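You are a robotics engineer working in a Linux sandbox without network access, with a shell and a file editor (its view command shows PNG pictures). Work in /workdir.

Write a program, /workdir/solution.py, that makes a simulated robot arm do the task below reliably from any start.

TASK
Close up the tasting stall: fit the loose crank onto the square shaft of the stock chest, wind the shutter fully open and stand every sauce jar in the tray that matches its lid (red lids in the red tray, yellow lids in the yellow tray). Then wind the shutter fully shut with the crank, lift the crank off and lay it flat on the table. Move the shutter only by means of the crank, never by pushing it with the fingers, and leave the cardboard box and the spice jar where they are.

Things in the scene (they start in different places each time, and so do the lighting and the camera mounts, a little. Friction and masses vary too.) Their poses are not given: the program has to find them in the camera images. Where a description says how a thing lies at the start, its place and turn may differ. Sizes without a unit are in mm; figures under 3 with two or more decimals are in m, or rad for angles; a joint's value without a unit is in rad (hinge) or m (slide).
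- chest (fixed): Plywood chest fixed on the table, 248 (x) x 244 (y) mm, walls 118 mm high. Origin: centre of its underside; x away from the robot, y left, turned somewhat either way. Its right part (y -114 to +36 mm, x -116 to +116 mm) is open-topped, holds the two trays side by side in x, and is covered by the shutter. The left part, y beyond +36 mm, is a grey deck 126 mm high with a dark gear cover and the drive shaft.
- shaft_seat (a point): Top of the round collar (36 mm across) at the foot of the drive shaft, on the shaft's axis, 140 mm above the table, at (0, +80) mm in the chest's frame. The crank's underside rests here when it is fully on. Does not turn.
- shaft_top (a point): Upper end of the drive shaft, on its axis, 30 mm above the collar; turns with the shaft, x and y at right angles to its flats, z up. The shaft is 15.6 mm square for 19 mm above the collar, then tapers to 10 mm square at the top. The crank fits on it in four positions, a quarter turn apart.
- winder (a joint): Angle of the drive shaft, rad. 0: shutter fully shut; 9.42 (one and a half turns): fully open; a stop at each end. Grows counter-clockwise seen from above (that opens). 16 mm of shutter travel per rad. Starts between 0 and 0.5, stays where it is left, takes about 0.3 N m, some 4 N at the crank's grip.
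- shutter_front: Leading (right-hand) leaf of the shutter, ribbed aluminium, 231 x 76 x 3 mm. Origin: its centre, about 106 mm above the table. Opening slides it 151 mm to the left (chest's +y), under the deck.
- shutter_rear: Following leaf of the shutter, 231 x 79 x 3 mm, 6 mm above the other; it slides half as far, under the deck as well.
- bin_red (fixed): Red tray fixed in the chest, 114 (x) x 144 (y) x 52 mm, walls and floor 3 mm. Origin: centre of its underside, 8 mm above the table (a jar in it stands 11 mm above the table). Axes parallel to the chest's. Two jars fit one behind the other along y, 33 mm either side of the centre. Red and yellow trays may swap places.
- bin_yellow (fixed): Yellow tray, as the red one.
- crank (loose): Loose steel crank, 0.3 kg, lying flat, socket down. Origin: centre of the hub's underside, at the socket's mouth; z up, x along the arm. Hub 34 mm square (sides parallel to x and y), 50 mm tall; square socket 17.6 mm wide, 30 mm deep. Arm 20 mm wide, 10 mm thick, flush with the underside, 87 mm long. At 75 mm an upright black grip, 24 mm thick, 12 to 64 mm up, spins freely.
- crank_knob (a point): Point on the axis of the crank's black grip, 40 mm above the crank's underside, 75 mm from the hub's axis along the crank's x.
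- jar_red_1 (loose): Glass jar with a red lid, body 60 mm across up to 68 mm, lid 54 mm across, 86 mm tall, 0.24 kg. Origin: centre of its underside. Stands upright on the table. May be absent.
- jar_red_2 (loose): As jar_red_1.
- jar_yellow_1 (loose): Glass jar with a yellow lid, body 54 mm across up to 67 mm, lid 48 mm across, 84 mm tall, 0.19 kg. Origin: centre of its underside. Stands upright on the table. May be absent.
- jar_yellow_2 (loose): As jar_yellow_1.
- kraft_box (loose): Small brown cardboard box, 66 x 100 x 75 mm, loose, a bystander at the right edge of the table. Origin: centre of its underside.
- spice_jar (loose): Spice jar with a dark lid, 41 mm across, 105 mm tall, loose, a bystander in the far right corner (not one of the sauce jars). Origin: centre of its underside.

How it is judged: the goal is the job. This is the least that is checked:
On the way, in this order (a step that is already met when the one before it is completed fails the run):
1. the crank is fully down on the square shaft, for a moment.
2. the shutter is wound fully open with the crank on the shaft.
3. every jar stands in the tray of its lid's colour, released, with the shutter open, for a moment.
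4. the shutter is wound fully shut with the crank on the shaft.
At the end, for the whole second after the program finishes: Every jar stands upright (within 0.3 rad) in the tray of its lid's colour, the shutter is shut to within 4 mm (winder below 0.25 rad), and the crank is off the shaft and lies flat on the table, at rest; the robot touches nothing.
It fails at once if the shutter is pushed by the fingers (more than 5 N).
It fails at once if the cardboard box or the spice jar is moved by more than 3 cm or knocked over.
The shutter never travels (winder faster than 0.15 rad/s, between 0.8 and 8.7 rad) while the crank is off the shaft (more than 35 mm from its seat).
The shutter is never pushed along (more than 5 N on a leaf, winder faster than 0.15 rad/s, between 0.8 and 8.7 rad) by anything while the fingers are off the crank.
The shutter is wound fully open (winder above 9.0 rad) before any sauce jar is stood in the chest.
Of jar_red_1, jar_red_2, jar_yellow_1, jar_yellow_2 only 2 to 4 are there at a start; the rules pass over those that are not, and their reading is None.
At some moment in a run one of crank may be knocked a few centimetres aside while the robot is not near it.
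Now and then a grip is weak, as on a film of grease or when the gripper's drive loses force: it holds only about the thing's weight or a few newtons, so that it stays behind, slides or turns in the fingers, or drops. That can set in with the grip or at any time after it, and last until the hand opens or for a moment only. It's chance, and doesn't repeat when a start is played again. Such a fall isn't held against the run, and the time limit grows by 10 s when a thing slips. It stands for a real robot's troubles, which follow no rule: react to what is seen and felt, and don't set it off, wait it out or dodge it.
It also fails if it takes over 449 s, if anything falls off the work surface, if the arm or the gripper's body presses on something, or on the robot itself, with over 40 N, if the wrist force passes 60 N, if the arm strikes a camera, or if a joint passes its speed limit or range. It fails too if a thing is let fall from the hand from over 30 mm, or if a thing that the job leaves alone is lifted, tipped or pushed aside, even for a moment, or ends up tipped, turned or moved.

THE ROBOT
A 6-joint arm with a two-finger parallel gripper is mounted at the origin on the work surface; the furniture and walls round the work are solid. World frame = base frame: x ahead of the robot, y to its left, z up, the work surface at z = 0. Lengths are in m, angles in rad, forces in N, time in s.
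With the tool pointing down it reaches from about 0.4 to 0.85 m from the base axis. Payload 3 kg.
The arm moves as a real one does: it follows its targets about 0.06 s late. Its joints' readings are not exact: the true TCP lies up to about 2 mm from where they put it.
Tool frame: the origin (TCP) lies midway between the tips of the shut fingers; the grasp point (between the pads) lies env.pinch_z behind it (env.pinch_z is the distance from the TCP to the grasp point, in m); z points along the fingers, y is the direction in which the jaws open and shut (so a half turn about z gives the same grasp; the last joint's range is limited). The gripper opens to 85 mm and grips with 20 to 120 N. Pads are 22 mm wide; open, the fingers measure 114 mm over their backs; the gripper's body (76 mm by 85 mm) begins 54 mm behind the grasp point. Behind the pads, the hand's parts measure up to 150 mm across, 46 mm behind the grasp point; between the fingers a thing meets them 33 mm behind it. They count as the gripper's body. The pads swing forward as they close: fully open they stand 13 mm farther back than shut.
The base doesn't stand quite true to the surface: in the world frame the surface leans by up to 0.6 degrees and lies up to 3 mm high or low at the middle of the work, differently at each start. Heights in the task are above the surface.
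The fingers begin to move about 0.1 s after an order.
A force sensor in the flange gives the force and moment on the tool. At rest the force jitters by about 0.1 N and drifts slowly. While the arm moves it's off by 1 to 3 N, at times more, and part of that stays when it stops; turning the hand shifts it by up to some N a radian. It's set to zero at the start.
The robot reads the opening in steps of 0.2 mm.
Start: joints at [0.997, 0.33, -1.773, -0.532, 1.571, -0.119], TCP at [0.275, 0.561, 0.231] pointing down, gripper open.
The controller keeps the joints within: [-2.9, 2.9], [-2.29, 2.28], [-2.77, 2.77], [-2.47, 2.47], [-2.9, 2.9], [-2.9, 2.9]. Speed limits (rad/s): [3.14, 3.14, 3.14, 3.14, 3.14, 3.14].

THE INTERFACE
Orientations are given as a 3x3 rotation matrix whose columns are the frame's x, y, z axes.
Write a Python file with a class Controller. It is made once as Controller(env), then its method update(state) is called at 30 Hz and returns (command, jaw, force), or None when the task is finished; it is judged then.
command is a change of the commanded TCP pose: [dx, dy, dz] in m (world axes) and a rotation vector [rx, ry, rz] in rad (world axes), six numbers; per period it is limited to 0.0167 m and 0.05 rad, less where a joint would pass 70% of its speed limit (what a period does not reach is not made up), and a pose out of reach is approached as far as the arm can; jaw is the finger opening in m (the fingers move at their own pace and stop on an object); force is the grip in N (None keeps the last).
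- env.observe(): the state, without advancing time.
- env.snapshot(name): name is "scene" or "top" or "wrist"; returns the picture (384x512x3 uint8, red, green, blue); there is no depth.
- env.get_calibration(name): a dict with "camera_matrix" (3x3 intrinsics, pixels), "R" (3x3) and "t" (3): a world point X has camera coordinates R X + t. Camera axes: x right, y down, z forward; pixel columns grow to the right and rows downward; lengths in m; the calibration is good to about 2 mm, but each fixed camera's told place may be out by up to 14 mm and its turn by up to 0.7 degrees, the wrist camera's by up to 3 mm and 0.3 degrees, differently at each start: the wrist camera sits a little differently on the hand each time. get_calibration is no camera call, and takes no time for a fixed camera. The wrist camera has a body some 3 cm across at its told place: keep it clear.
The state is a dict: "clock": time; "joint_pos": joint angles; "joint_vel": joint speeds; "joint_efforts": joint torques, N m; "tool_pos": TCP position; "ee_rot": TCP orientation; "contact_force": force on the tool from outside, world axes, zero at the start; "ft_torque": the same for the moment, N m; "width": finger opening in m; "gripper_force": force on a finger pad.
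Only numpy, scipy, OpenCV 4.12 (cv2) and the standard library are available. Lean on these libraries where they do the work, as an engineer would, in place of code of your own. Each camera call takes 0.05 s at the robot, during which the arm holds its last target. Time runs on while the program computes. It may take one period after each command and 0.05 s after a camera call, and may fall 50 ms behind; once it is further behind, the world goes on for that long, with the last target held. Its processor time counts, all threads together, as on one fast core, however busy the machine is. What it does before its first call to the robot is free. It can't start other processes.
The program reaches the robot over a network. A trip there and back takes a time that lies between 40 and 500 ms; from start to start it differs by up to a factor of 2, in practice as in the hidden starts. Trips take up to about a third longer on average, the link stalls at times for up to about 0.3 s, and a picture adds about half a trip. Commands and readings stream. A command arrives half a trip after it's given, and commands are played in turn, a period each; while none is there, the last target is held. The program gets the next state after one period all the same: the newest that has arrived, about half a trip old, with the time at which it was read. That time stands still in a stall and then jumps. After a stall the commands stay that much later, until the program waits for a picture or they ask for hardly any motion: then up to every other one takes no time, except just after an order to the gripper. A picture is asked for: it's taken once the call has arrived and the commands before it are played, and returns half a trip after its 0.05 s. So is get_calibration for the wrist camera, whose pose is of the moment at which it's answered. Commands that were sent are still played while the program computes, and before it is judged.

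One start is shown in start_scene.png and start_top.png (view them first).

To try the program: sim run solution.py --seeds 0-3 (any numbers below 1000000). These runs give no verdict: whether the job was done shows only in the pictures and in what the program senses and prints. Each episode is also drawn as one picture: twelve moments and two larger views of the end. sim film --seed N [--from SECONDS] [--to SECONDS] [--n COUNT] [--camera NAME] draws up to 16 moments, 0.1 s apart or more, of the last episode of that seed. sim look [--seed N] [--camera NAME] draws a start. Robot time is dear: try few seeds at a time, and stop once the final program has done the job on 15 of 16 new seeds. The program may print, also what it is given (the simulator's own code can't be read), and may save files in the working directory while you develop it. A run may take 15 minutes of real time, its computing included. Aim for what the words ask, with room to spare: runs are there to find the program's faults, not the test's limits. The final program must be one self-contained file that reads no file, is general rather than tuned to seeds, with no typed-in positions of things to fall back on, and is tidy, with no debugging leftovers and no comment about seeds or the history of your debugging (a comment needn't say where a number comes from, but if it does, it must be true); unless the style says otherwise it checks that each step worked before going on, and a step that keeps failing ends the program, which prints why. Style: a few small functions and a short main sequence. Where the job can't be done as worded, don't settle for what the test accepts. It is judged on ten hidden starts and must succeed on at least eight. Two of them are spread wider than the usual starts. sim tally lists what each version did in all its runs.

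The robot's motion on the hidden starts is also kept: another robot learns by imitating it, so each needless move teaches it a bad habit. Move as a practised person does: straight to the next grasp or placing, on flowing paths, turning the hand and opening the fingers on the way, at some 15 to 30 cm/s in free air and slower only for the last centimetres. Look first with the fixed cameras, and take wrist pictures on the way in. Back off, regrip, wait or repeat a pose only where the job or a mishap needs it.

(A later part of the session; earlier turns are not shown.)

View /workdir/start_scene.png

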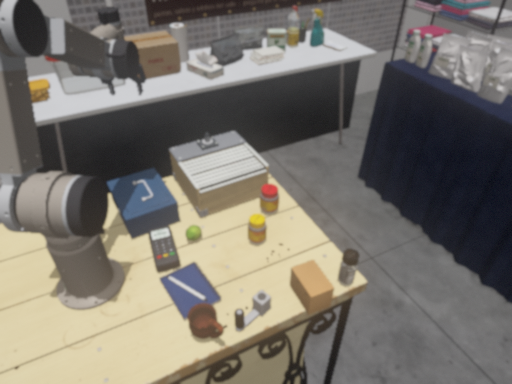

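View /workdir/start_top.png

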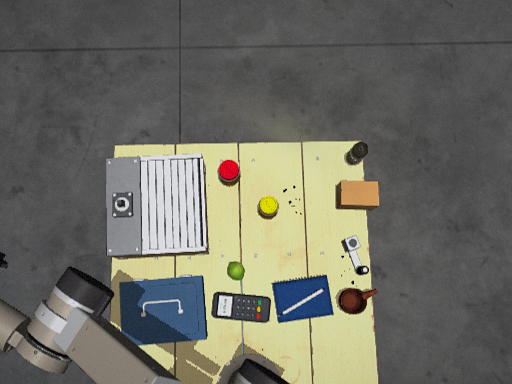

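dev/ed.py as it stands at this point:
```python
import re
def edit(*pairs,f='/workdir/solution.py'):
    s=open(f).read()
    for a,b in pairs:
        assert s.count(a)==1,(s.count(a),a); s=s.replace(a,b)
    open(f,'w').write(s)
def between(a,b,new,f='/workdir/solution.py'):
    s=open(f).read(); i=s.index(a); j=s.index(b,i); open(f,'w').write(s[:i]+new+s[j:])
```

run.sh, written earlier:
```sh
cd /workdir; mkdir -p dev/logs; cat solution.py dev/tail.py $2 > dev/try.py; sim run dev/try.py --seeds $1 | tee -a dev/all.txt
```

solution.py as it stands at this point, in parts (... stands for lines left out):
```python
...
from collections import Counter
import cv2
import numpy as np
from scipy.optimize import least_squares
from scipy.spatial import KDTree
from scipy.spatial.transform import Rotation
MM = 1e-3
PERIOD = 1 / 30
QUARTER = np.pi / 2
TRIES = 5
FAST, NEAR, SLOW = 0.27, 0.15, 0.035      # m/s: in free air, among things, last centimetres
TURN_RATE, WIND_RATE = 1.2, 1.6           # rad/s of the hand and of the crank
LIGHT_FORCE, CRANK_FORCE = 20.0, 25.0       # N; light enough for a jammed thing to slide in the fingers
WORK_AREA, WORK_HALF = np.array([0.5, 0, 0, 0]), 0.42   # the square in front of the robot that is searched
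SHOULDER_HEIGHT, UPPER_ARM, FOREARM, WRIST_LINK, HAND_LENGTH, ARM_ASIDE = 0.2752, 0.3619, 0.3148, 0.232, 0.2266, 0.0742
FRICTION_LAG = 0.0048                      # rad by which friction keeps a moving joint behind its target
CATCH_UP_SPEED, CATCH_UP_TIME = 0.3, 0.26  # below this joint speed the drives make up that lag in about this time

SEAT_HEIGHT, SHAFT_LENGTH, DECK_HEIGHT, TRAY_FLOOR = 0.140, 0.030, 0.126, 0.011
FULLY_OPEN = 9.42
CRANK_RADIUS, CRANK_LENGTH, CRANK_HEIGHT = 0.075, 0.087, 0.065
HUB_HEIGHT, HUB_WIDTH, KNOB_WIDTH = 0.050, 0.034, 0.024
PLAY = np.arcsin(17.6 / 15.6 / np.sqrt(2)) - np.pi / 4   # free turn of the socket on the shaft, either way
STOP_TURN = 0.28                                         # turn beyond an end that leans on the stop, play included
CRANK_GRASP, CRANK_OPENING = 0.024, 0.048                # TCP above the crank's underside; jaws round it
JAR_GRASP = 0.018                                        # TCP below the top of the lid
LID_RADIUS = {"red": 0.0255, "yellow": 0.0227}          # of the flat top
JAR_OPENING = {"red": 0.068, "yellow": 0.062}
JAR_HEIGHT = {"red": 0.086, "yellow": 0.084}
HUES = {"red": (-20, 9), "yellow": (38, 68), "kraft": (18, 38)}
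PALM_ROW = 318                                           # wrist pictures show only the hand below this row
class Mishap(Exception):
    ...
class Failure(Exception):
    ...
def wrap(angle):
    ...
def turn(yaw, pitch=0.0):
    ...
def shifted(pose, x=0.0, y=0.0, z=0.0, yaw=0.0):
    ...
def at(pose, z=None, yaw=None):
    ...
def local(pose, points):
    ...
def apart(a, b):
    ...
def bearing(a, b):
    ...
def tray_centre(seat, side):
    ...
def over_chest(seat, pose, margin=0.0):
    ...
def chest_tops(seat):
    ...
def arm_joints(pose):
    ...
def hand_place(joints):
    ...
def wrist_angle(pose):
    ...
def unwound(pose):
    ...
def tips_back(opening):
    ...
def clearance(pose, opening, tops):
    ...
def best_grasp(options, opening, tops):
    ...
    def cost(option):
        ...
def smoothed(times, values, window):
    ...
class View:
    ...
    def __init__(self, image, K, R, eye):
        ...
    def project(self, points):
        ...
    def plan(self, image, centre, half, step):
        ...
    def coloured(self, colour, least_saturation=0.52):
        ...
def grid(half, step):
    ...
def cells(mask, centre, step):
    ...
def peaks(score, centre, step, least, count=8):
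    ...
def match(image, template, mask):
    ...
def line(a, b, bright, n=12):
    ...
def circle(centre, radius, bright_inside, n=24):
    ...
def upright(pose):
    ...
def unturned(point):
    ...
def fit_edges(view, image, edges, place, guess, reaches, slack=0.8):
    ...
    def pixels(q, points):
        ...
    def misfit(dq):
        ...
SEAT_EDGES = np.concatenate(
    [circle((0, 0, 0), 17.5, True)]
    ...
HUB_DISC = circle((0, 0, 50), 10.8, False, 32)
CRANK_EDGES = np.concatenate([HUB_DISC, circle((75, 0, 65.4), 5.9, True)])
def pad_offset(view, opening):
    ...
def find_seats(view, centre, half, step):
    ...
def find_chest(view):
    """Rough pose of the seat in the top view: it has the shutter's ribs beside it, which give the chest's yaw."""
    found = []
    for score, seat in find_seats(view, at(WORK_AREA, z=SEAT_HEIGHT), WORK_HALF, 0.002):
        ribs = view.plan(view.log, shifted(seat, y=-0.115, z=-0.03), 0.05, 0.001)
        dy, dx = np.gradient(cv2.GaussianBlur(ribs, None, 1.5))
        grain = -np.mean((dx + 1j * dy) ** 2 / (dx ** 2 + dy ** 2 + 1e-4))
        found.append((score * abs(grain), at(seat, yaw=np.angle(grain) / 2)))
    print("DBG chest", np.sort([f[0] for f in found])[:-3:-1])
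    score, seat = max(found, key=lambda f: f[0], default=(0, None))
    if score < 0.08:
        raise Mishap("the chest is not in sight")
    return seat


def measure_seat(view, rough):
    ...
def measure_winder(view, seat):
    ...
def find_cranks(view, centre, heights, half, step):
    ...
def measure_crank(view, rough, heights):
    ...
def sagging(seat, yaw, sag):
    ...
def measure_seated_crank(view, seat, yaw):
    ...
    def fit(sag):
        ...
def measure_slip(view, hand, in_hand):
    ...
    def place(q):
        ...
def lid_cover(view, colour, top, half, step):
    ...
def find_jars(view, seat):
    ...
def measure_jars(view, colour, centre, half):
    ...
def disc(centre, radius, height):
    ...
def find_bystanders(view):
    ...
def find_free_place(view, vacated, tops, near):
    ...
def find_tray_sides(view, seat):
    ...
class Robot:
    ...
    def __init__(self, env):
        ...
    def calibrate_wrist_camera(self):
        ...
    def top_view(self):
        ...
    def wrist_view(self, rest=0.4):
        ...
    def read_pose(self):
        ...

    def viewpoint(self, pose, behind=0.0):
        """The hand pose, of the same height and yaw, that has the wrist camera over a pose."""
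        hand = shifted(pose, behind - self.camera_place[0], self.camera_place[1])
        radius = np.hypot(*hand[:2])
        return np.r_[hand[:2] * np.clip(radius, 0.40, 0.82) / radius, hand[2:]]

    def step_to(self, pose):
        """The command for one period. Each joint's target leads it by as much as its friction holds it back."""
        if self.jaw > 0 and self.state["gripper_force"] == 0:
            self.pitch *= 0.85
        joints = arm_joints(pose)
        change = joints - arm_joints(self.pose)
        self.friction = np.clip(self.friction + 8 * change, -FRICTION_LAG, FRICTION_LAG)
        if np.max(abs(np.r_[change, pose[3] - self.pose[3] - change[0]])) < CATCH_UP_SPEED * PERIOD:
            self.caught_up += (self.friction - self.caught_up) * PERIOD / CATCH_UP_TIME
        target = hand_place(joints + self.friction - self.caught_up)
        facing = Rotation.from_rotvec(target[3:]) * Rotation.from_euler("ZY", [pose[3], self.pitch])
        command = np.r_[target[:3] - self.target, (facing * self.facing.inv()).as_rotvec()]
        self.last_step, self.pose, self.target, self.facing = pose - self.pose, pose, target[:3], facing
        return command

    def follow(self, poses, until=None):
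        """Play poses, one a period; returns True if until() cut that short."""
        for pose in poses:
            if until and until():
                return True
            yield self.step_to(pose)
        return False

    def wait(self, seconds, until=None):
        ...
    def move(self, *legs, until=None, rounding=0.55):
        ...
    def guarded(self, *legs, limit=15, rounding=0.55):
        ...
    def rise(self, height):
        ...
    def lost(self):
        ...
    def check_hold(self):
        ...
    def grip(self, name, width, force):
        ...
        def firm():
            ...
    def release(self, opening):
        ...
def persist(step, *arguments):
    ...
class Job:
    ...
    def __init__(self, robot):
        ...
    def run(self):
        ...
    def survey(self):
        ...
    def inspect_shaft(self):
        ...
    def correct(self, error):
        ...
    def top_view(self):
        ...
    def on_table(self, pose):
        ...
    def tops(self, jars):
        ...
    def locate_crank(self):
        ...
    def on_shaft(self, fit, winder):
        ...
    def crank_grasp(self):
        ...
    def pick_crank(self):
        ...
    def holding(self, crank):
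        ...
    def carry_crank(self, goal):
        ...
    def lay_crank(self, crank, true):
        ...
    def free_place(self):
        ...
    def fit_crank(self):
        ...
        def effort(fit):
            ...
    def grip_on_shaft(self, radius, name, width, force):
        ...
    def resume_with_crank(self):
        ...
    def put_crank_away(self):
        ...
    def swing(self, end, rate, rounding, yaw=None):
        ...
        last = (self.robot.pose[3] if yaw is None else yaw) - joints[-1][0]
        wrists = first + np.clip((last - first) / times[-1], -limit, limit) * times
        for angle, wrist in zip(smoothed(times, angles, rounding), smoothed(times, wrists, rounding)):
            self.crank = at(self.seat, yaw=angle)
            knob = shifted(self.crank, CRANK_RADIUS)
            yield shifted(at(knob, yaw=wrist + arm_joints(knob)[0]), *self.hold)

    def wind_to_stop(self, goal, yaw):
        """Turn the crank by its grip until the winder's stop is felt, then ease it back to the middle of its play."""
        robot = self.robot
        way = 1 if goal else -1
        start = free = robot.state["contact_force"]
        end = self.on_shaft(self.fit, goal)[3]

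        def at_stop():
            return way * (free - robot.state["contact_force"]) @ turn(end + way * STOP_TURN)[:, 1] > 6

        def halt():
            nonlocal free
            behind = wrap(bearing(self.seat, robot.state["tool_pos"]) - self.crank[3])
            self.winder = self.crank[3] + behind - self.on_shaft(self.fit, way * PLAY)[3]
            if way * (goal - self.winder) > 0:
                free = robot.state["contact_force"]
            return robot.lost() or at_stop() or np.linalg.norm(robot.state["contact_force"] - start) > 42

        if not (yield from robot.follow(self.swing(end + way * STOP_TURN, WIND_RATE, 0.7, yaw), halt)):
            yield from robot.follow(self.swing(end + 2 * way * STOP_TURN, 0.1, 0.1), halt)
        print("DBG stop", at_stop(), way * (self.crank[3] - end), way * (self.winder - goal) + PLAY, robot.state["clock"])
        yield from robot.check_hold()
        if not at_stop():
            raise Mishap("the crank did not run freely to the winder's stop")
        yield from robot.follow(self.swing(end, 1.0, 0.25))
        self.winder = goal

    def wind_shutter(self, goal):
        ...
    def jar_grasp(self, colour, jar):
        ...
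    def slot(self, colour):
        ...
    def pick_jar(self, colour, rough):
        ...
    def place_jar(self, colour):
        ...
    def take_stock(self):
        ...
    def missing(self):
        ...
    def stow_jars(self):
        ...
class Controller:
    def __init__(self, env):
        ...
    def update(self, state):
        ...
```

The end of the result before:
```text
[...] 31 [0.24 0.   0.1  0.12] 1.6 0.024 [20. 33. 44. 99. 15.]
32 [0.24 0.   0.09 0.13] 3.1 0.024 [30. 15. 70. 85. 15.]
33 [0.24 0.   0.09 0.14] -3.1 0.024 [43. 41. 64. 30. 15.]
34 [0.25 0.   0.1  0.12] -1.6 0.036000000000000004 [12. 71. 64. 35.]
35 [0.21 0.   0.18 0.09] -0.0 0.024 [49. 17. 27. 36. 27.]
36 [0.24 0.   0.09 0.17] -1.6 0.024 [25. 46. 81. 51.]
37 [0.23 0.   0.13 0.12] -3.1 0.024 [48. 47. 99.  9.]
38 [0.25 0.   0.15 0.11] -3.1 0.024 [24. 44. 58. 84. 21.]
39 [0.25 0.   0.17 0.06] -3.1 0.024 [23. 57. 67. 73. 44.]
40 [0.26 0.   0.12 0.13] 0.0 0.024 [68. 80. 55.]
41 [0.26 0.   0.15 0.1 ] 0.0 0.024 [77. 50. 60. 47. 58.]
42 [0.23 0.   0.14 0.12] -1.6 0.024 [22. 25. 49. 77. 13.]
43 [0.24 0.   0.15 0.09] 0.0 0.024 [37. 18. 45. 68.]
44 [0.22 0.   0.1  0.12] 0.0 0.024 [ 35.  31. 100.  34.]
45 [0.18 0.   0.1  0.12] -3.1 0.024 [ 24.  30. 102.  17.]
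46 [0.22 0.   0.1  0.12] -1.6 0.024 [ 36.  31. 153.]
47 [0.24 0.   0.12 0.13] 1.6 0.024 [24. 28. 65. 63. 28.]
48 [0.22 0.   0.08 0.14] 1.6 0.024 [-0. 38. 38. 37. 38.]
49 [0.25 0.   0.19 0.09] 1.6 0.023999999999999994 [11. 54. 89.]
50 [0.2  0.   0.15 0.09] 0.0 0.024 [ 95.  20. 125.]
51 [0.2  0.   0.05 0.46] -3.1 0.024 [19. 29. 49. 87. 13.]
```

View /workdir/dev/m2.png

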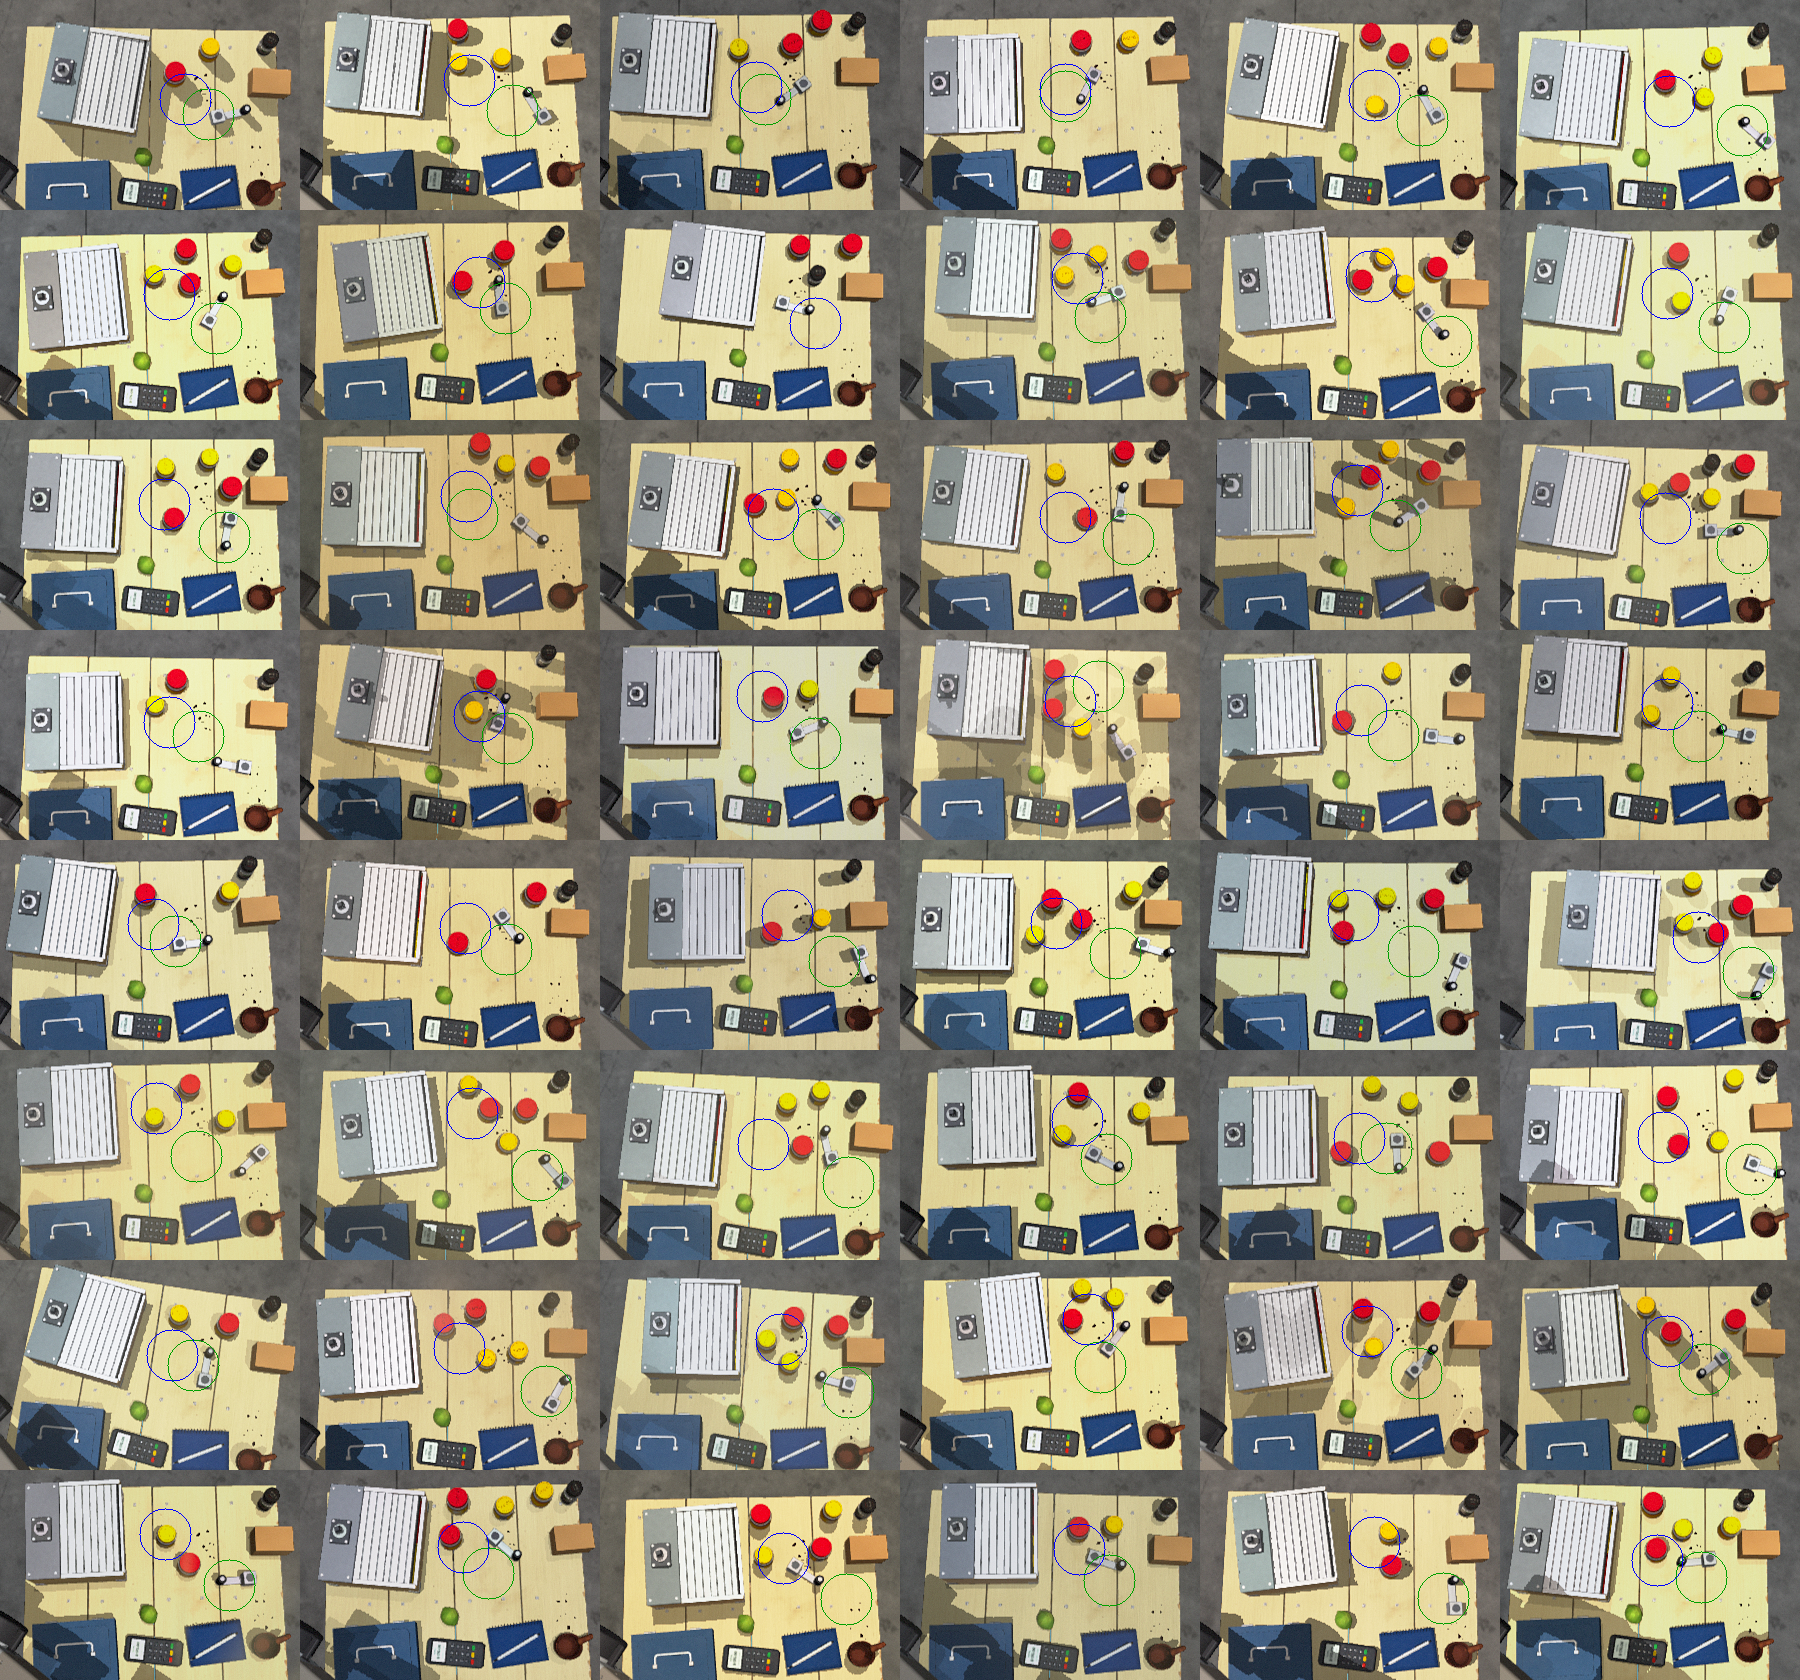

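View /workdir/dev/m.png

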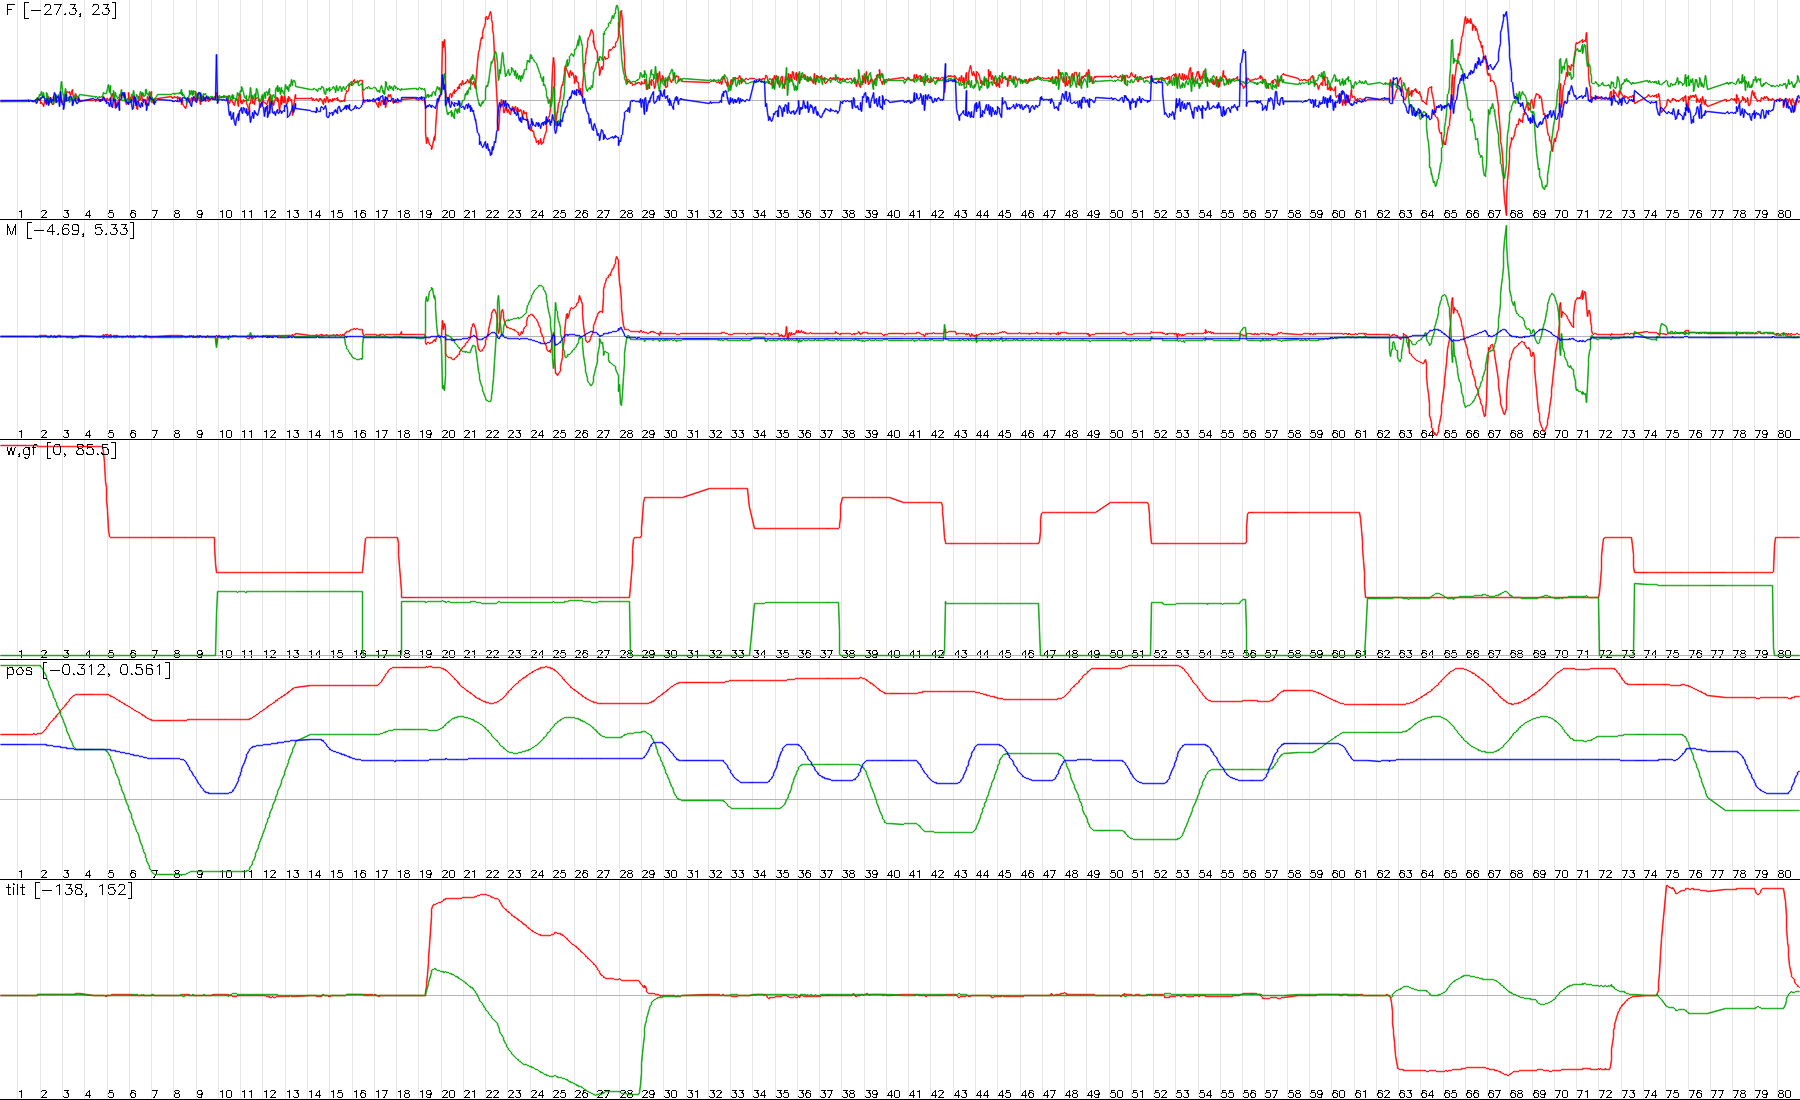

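```bash
cd /workdir; cat >> dev/lib.py <<'E'
def windplot(ns):
    rows=[]
    for n in ns:
        L,V=load(n);w=np.array([i for i,l in enumerate(L) if 'wind_to_stop' in l[3]])
        for seg in np.split(w,np.nonzero(np.diff(w)>1)[0]+1):
            if len(seg)<200: continue
            C=np.array([L[i][1] for i in seg]);S=[L[i][0] for i in seg]
            u=lambda y:np.c_[np.cos(y),np.sin(y)]
            c=least_squares(lambda c:np.r_[apart(C[:,:2]-c[2]*u(C[:,3]),c[:2])-.075,c[2]*.01],np.r_[C[:,:2].mean(0),0]).x
            g=lambda k:np.array([s[k] for s in S]);E=g('ee_rot');d=g('tool_pos')[:,:2]-c[:2]-c[2]*u(np.arctan2(E[:,1,0],E[:,0,0]));r=np.hypot(*d.T)
            F=g('contact_force')-L[seg[0]-30][0]['contact_force'];t=g('clock');tt=np.arange(280)/30;I=lambda y:np.interp(tt,t-t[0],y)
            rows.append(('%s red r*10 (mm), green Fr, blue w1*50, black w3*50'%n,[I((r-.075)*1e4),I(np.sum(F[:,:2]*d,1)/r),I(g('joint_vel')[:,0]*50),I(g('joint_vel')[:,2]*50)]))
    plot(tt,rows,H=190)
E
dev/x "windplot([6691,62315,791821,30985])"
```

View /workdir/dev/m.png

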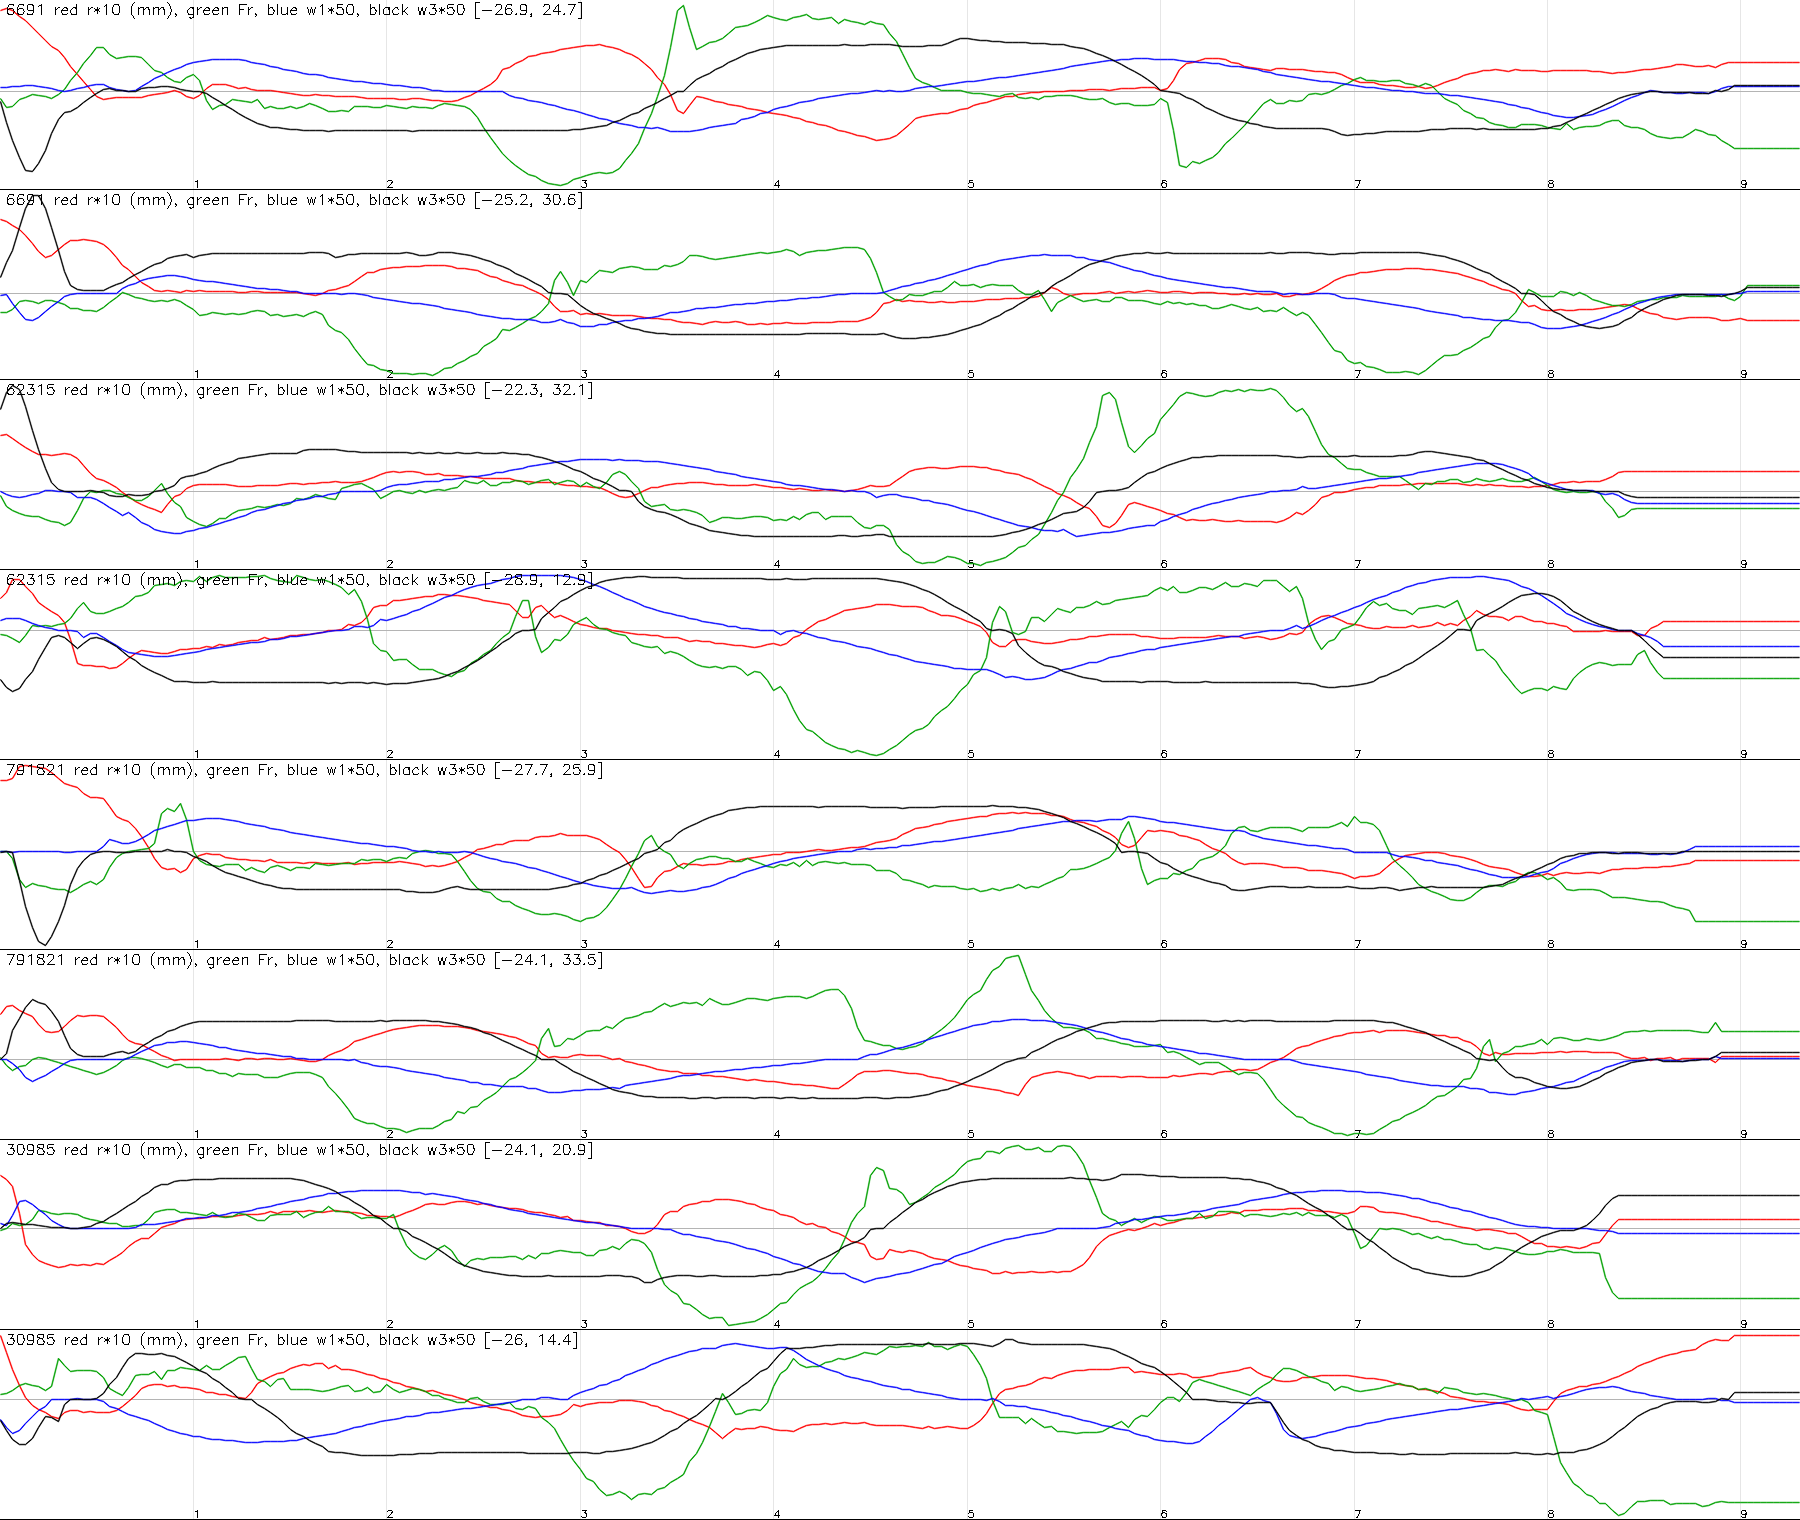

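```bash
cd /workdir; cp solution.py dev/v1.py; cat > dev/e6.py <<'E'
from ed import *
between('    def swing','    def wind_to_stop','''    def swing(self, end, rate, rounding, yaw, until=None):
        """Take the crank round to an angle by its grip, while the hand turns to a yaw."""
        def poses():
            times = [0, abs(end - self.crank[3]) / rate + 1e-6]
            hands = smoothed(times, [self.robot.pose[3], yaw], rounding)
            for angle, hand in zip(smoothed(times, [self.crank[3], end], rounding), hands):
                self.crank = at(self.seat, yaw=angle)
                yield shifted(at(shifted(self.crank, CRANK_RADIUS), yaw=hand), *self.hold)
        return (yield from self.robot.follow(poses(), until, loaded=True))

''')
edit(("robot.follow(self.swing(end + way * STOP_TURN, WIND_RATE, 0.7, yaw), halt)","self.swing(end + way * STOP_TURN, WIND_RATE, 0.8, yaw, halt)"),
("robot.follow(self.swing(end + 2 * way * STOP_TURN, 0.1, 0.1), halt)","self.swing(end + 2 * way * STOP_TURN, 0.1, 0.1, yaw, halt)"),
("robot.follow(self.swing(end, 1.0, 0.25))","self.swing(end, 1.0, 0.25, robot.pose[3])"),
("        end = self.on_shaft(self.fit, goal)[3]\n","        end = self.on_shaft(self.fit, goal)[3]\n        most = abs(end - self.crank[3]) / WIND_RATE * TURN_RATE\n        yaw = np.clip(yaw, robot.pose[3] - most, robot.pose[3] + most)\n"),
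("def step_to(self, pose):","def step_to(self, pose, loaded=False):"),("def follow(self, poses, until=None):","def follow(self, poses, until=None, loaded=False):"),("yield self.step_to(pose)","yield self.step_to(pose, loaded)"),
("        if np.max(abs(np.r_[change","        if not loaded and np.max(abs(np.r_[change"),("1.2, 1.6 ","1.2, 2.0 "),("STOP_TURN = 0.28","STOP_TURN = 0.26"),
("found.append((score * abs(grain), at","darker = ribs.mean() - view.plan(view.log, seat, 0.024, 0.002).mean()\n        found.append((score * abs(grain) * np.clip(darker / 0.3, 0, 1), at"),
("it has the shutter's ribs beside it, which give","beside it lie the shutter's bright ribs, which give"))
E
cd dev; python3 e6.py; cd ..; dev/x "
for v in tops(): find_chest(v)" | sed 's/DBG chest//' | tr '\n' ' '; echo; bash dev/run.sh 4-7 | grep -v -e "DBG jar" -e pad -e "DBG grip" -e drawn; dev/x "windplot(sorted(glob.glob('dev/logs/*'),key=os.path.getmtime)[-4:])"
```

```text
 [0.2437 0.0495]  [0.2042 0.0363]  [0.25   0.0189]  [0.238  0.0444]  [0.2612 0.0546]  [0.1723 0.0458]  [0.2277 0.0426]  [0.2372 0.0425]  [0.2454 0.0572]  [0.2604 0.0199]  [0.2238 0.0225]  [0.2379 0.0248]  [0.291  0.0152]  [0.2596 0.0336]  [0.239  0.0258]  [0.2364 0.0391]  [0.2529 0.0382]  [0.2605 0.0393]  [0.2478 0.019 ]  [0.2777 0.0288]  [0.2365 0.0022]  [0.2428 0.0154]  [0.2718 0.03  ]  [0.2613 0.0371]  [0.2386 0.0295]  [0.2412 0.0404]  [0.2164 0.0231]  [0.2615 0.0363]  [0.2376 0.0549]  [0.2486 0.0701]  [0.2788 0.0099]  [0.2429 0.0342]  [0.2386 0.0244]  [0.2403 0.0318]  [0.2461 0.0097]  [0.213  0.0101]  [0.2412 0.039 ]  [0.2302 0.0237]  [0.2546 0.0447]  [0.245  0.1332]  [0.2648 0.012 ]  [0.2615 0.0302]  [0.2278 0.0097]  [0.236 0.023]  [0.2194 0.0347]  [0.1801 0.024 ]  [0.2197 0.0292]  [0.2434 0.0578]  [0.2215 0.0151]  [0.2495 0.0229]  [0.198  0.0161]  [0.202  0.0145] 
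seed 4: ran (84.97 s, 0.28 s of it while the program computed)
  peaks (forces smoothed over 0.04 s; joint_speed as a share of its limit): {'wrist_N': 23.87, 'joint_speed': 0.59}
  printed:
    DBG chest [0.2623 0.0201]
    LOG 791821
    DBG seat [ 0.468   0.272   0.14   -0.1496] [ 0.4759  0.2712  0.1415 -0.1253] 0.9375
    DBG winder 0.38000000000000067
    DBG crank [ 0.3299 -0.2928  0.      0.8419] [ 0.3355 -0.2968  0.0034  0.8161] 1.0
    DBG clearance 0.06282709606413975
    DBG held 0.0 [-0.0016 -0.0006  0.0364] 1.0
    DBG seated [-0.0027  0.1372] 1.0
    DBG stop True 0.28333332435897773 0.25041442376705747 24.8667
    DBG trays 1.0 -0.9754813
    DBG seated [-0.0006  0.0211] 1.0
    DBG stop True 0.30333331666667307 0.22372886704269523 66.1
    DBG seated [0.0027 0.1331] 1.0
    Mishap: the crank slipped from the fingers.
    DBG crank [ 0.4773  0.264   0.     -0.1202] [ 0.4813  0.2722  0.144  -0.1303] 0.8928571428571429
    DBG seated [0.0272 0.1349] 1.0
    DBG seated [0.0067 0.1507] 1.0
    DBG held 0.006662116952278474 [ 0.0004  0.0006 -0.0126] 1.0
    DBG crank [ 0.4123 -0.0482  0.0025 -0.1236] [ 0.4136 -0.0486  0.0034 -0.1256] 1.0
    The stall is closed up.
seed 5: ran (61.53 s, 0.05 s of it while the program computed)
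  peaks (forces smoothed over 0.04 s; joint_speed as a share of its limit): {'wrist_N': 28.16, 'joint_speed': 0.42}
  printed:
    DBG chest [0.2375 0.0453]
    LOG 30985
    DBG seat [ 0.484   0.294   0.14   -0.0869] [ 0.4809  0.2979  0.1404 -0.0686] 0.8888888888888888
    DBG winder 0.48000000000000076
    DBG crank [ 0.4489 -0.0601  0.     -0.747 ] [ 0.454  -0.0619 -0.0021 -0.719 ] 0.9642857142857143
    DBG clearance 0.021922669014695285
    DBG held 0.0 [ 0.0017  0.0009 -0.0552] 0.6785714285714286
    DBG seated [0.0021 0.057 ] 1.0
    DBG stop True 0.26666666410256656 0.21901813272665593 20.9083
    DBG trays -1.0 0.96554494
    DBG seated [0.002  0.0779] 0.8035714285714286
    DBG stop True 0.2599807543285533 0.20845569385332985 50.8917
    DBG seated [-0.0003  0.0208] 1.0
    DBG held -0.00034400728414496484 [0.0005 0.0006 0.0047] 1.0
    DBG crank [ 0.4805  0.0155 -0.0015 -1.6398] [ 0.4813  0.0143 -0.0015 -1.6441] 1.0
    The stall is closed up.
seed 6: ran (86.23 s, 0.28 s of it while the program computed)
  peaks (forces smoothed over 0.04 s; joint_speed as a share of its limit): {'wrist_N': 37.23, 'joint_speed': 0.44}
  printed:
    DBG chest [0.2492 0.0192]
    LOG 153103
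    DBG seat [ 0.516   0.284   0.14   -0.0369] [ 0.5163  0.2873  0.1419 -0.039 ] 0.925
    DBG winder 0.5000000000000008
    DBG crank [ 0.4123 -0.1767  0.      0.8593] [ 0.4109 -0.1722  0.0016  0.8264] 1.0
    DBG clearance 0.025337097045042764
    DBG held 0.0 [-0.0016 -0.0003  0.0065] 1.0
    DBG seated [ 0.001  -0.0002] 1.0
    DBG stop True 0.32999997307693185 0.3132792316685963 23.575
    DBG trays -0.9636995 0.9668436
    DBG seated [-0.0042 -0.0339] 0.9642857142857143
    DBG stop True 0.2799999923076953 0.22464910566335666 70.9917
    DBG seated [ 0.0155 -0.022 ] 1.0
    Mishap: the hand met something on its way.
    DBG crank [ 0.5163  0.2873  0.1419 -0.0235] [ 0.5152  0.2901  0.1416 -0.0383] 1.0
    DBG seated [ 0.0374 -0.0493] 0.7321428571428571
    DBG clearance 1.0
    DBG held 0.0 [ 0.0014 -0.0007  0.0477] 1.0
    DBG crank [ 0.4774 -0.0307  0.0017 -0.0383] [ 0.4792 -0.0316  0.0021 -0.0362] 1.0
    The stall is closed up.
seed 7: ran (82.28 s, 0.27 s of it while the program computed)
  peaks (forces smoothed over 0.04 s; joint_speed as a share of its limit): {'wrist_N': 50.31, 'joint_speed': 0.39}
  printed:
    DBG chest [0.2343 0.0428]
    LOG 562866
    DBG seat [ 0.508   0.286   0.14   -0.0837] [ 0.5028  0.285   0.1419 -0.0822] 0.9722222222222222
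    DBG winder 0.22000000000000053
    DBG crank [ 0.4548 -0.155   0.      2.188 ] [ 0.4552 -0.1503 -0.0008  2.1866] 1.0
    DBG clearance 0.015104912430496808
    DBG held -3.1415926535897913 [ 0.0003 -0.0015  0.0287] 1.0
    DBG seated [-0.0023  0.1238] 1.0
    DBG stop True 0.2733333282051298 0.25539323803320657 22.325
    DBG trays 0.8712482 -0.938065
    DBG seated [0.0067 0.119 ] 0.5416666666666666
    Mishap: the crank is not down on the shaft.
    DBG crank [ 0.5028  0.285   0.1419 12.4794] [ 0.5019  0.2855  0.1428 -0.0797] 1.0
    DBG seated [ 0.0066 -0.0504] 1.0
    DBG clearance 1.0
    DBG held 0.0 [ 0.0005 -0.0005  0.0103] 1.0
    DBG seated [0.0024 0.039 ] 1.0
    DBG stop True 0.26333333205128406 0.21526095187582628 71.425
    DBG seated [-0.1198  0.0655] 1.0
    DBG held 3.0218157271818438 [-0.0003  0.0005  0.0296] 1.0
    DBG crank [ 0.504  -0.0398 -0.0001  2.9396] [ 0.5052 -0.0398  0.0012  3.0828] 0.9642857142857143
    The stall is closed up.
4 run
Traceback (most recent call last):
  File "<string>", line 4, in <module>
    windplot(sorted(glob.glob('dev/logs/*'),key=os.path.getmtime)[-4:])
    ~~~~~~~~^^^^^^^^^^^^^^^^^^^^^^^^^^^^^^^^^^^^^^^^^^^^^^^^^^^^^^^^^^^
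  File "/workdir/dev/lib.py", line 59, in windplot
    plot(tt,rows,H=190)
         ^^
UnboundLocalError: cannot access local variable 'tt' where it is not associated with a value
```

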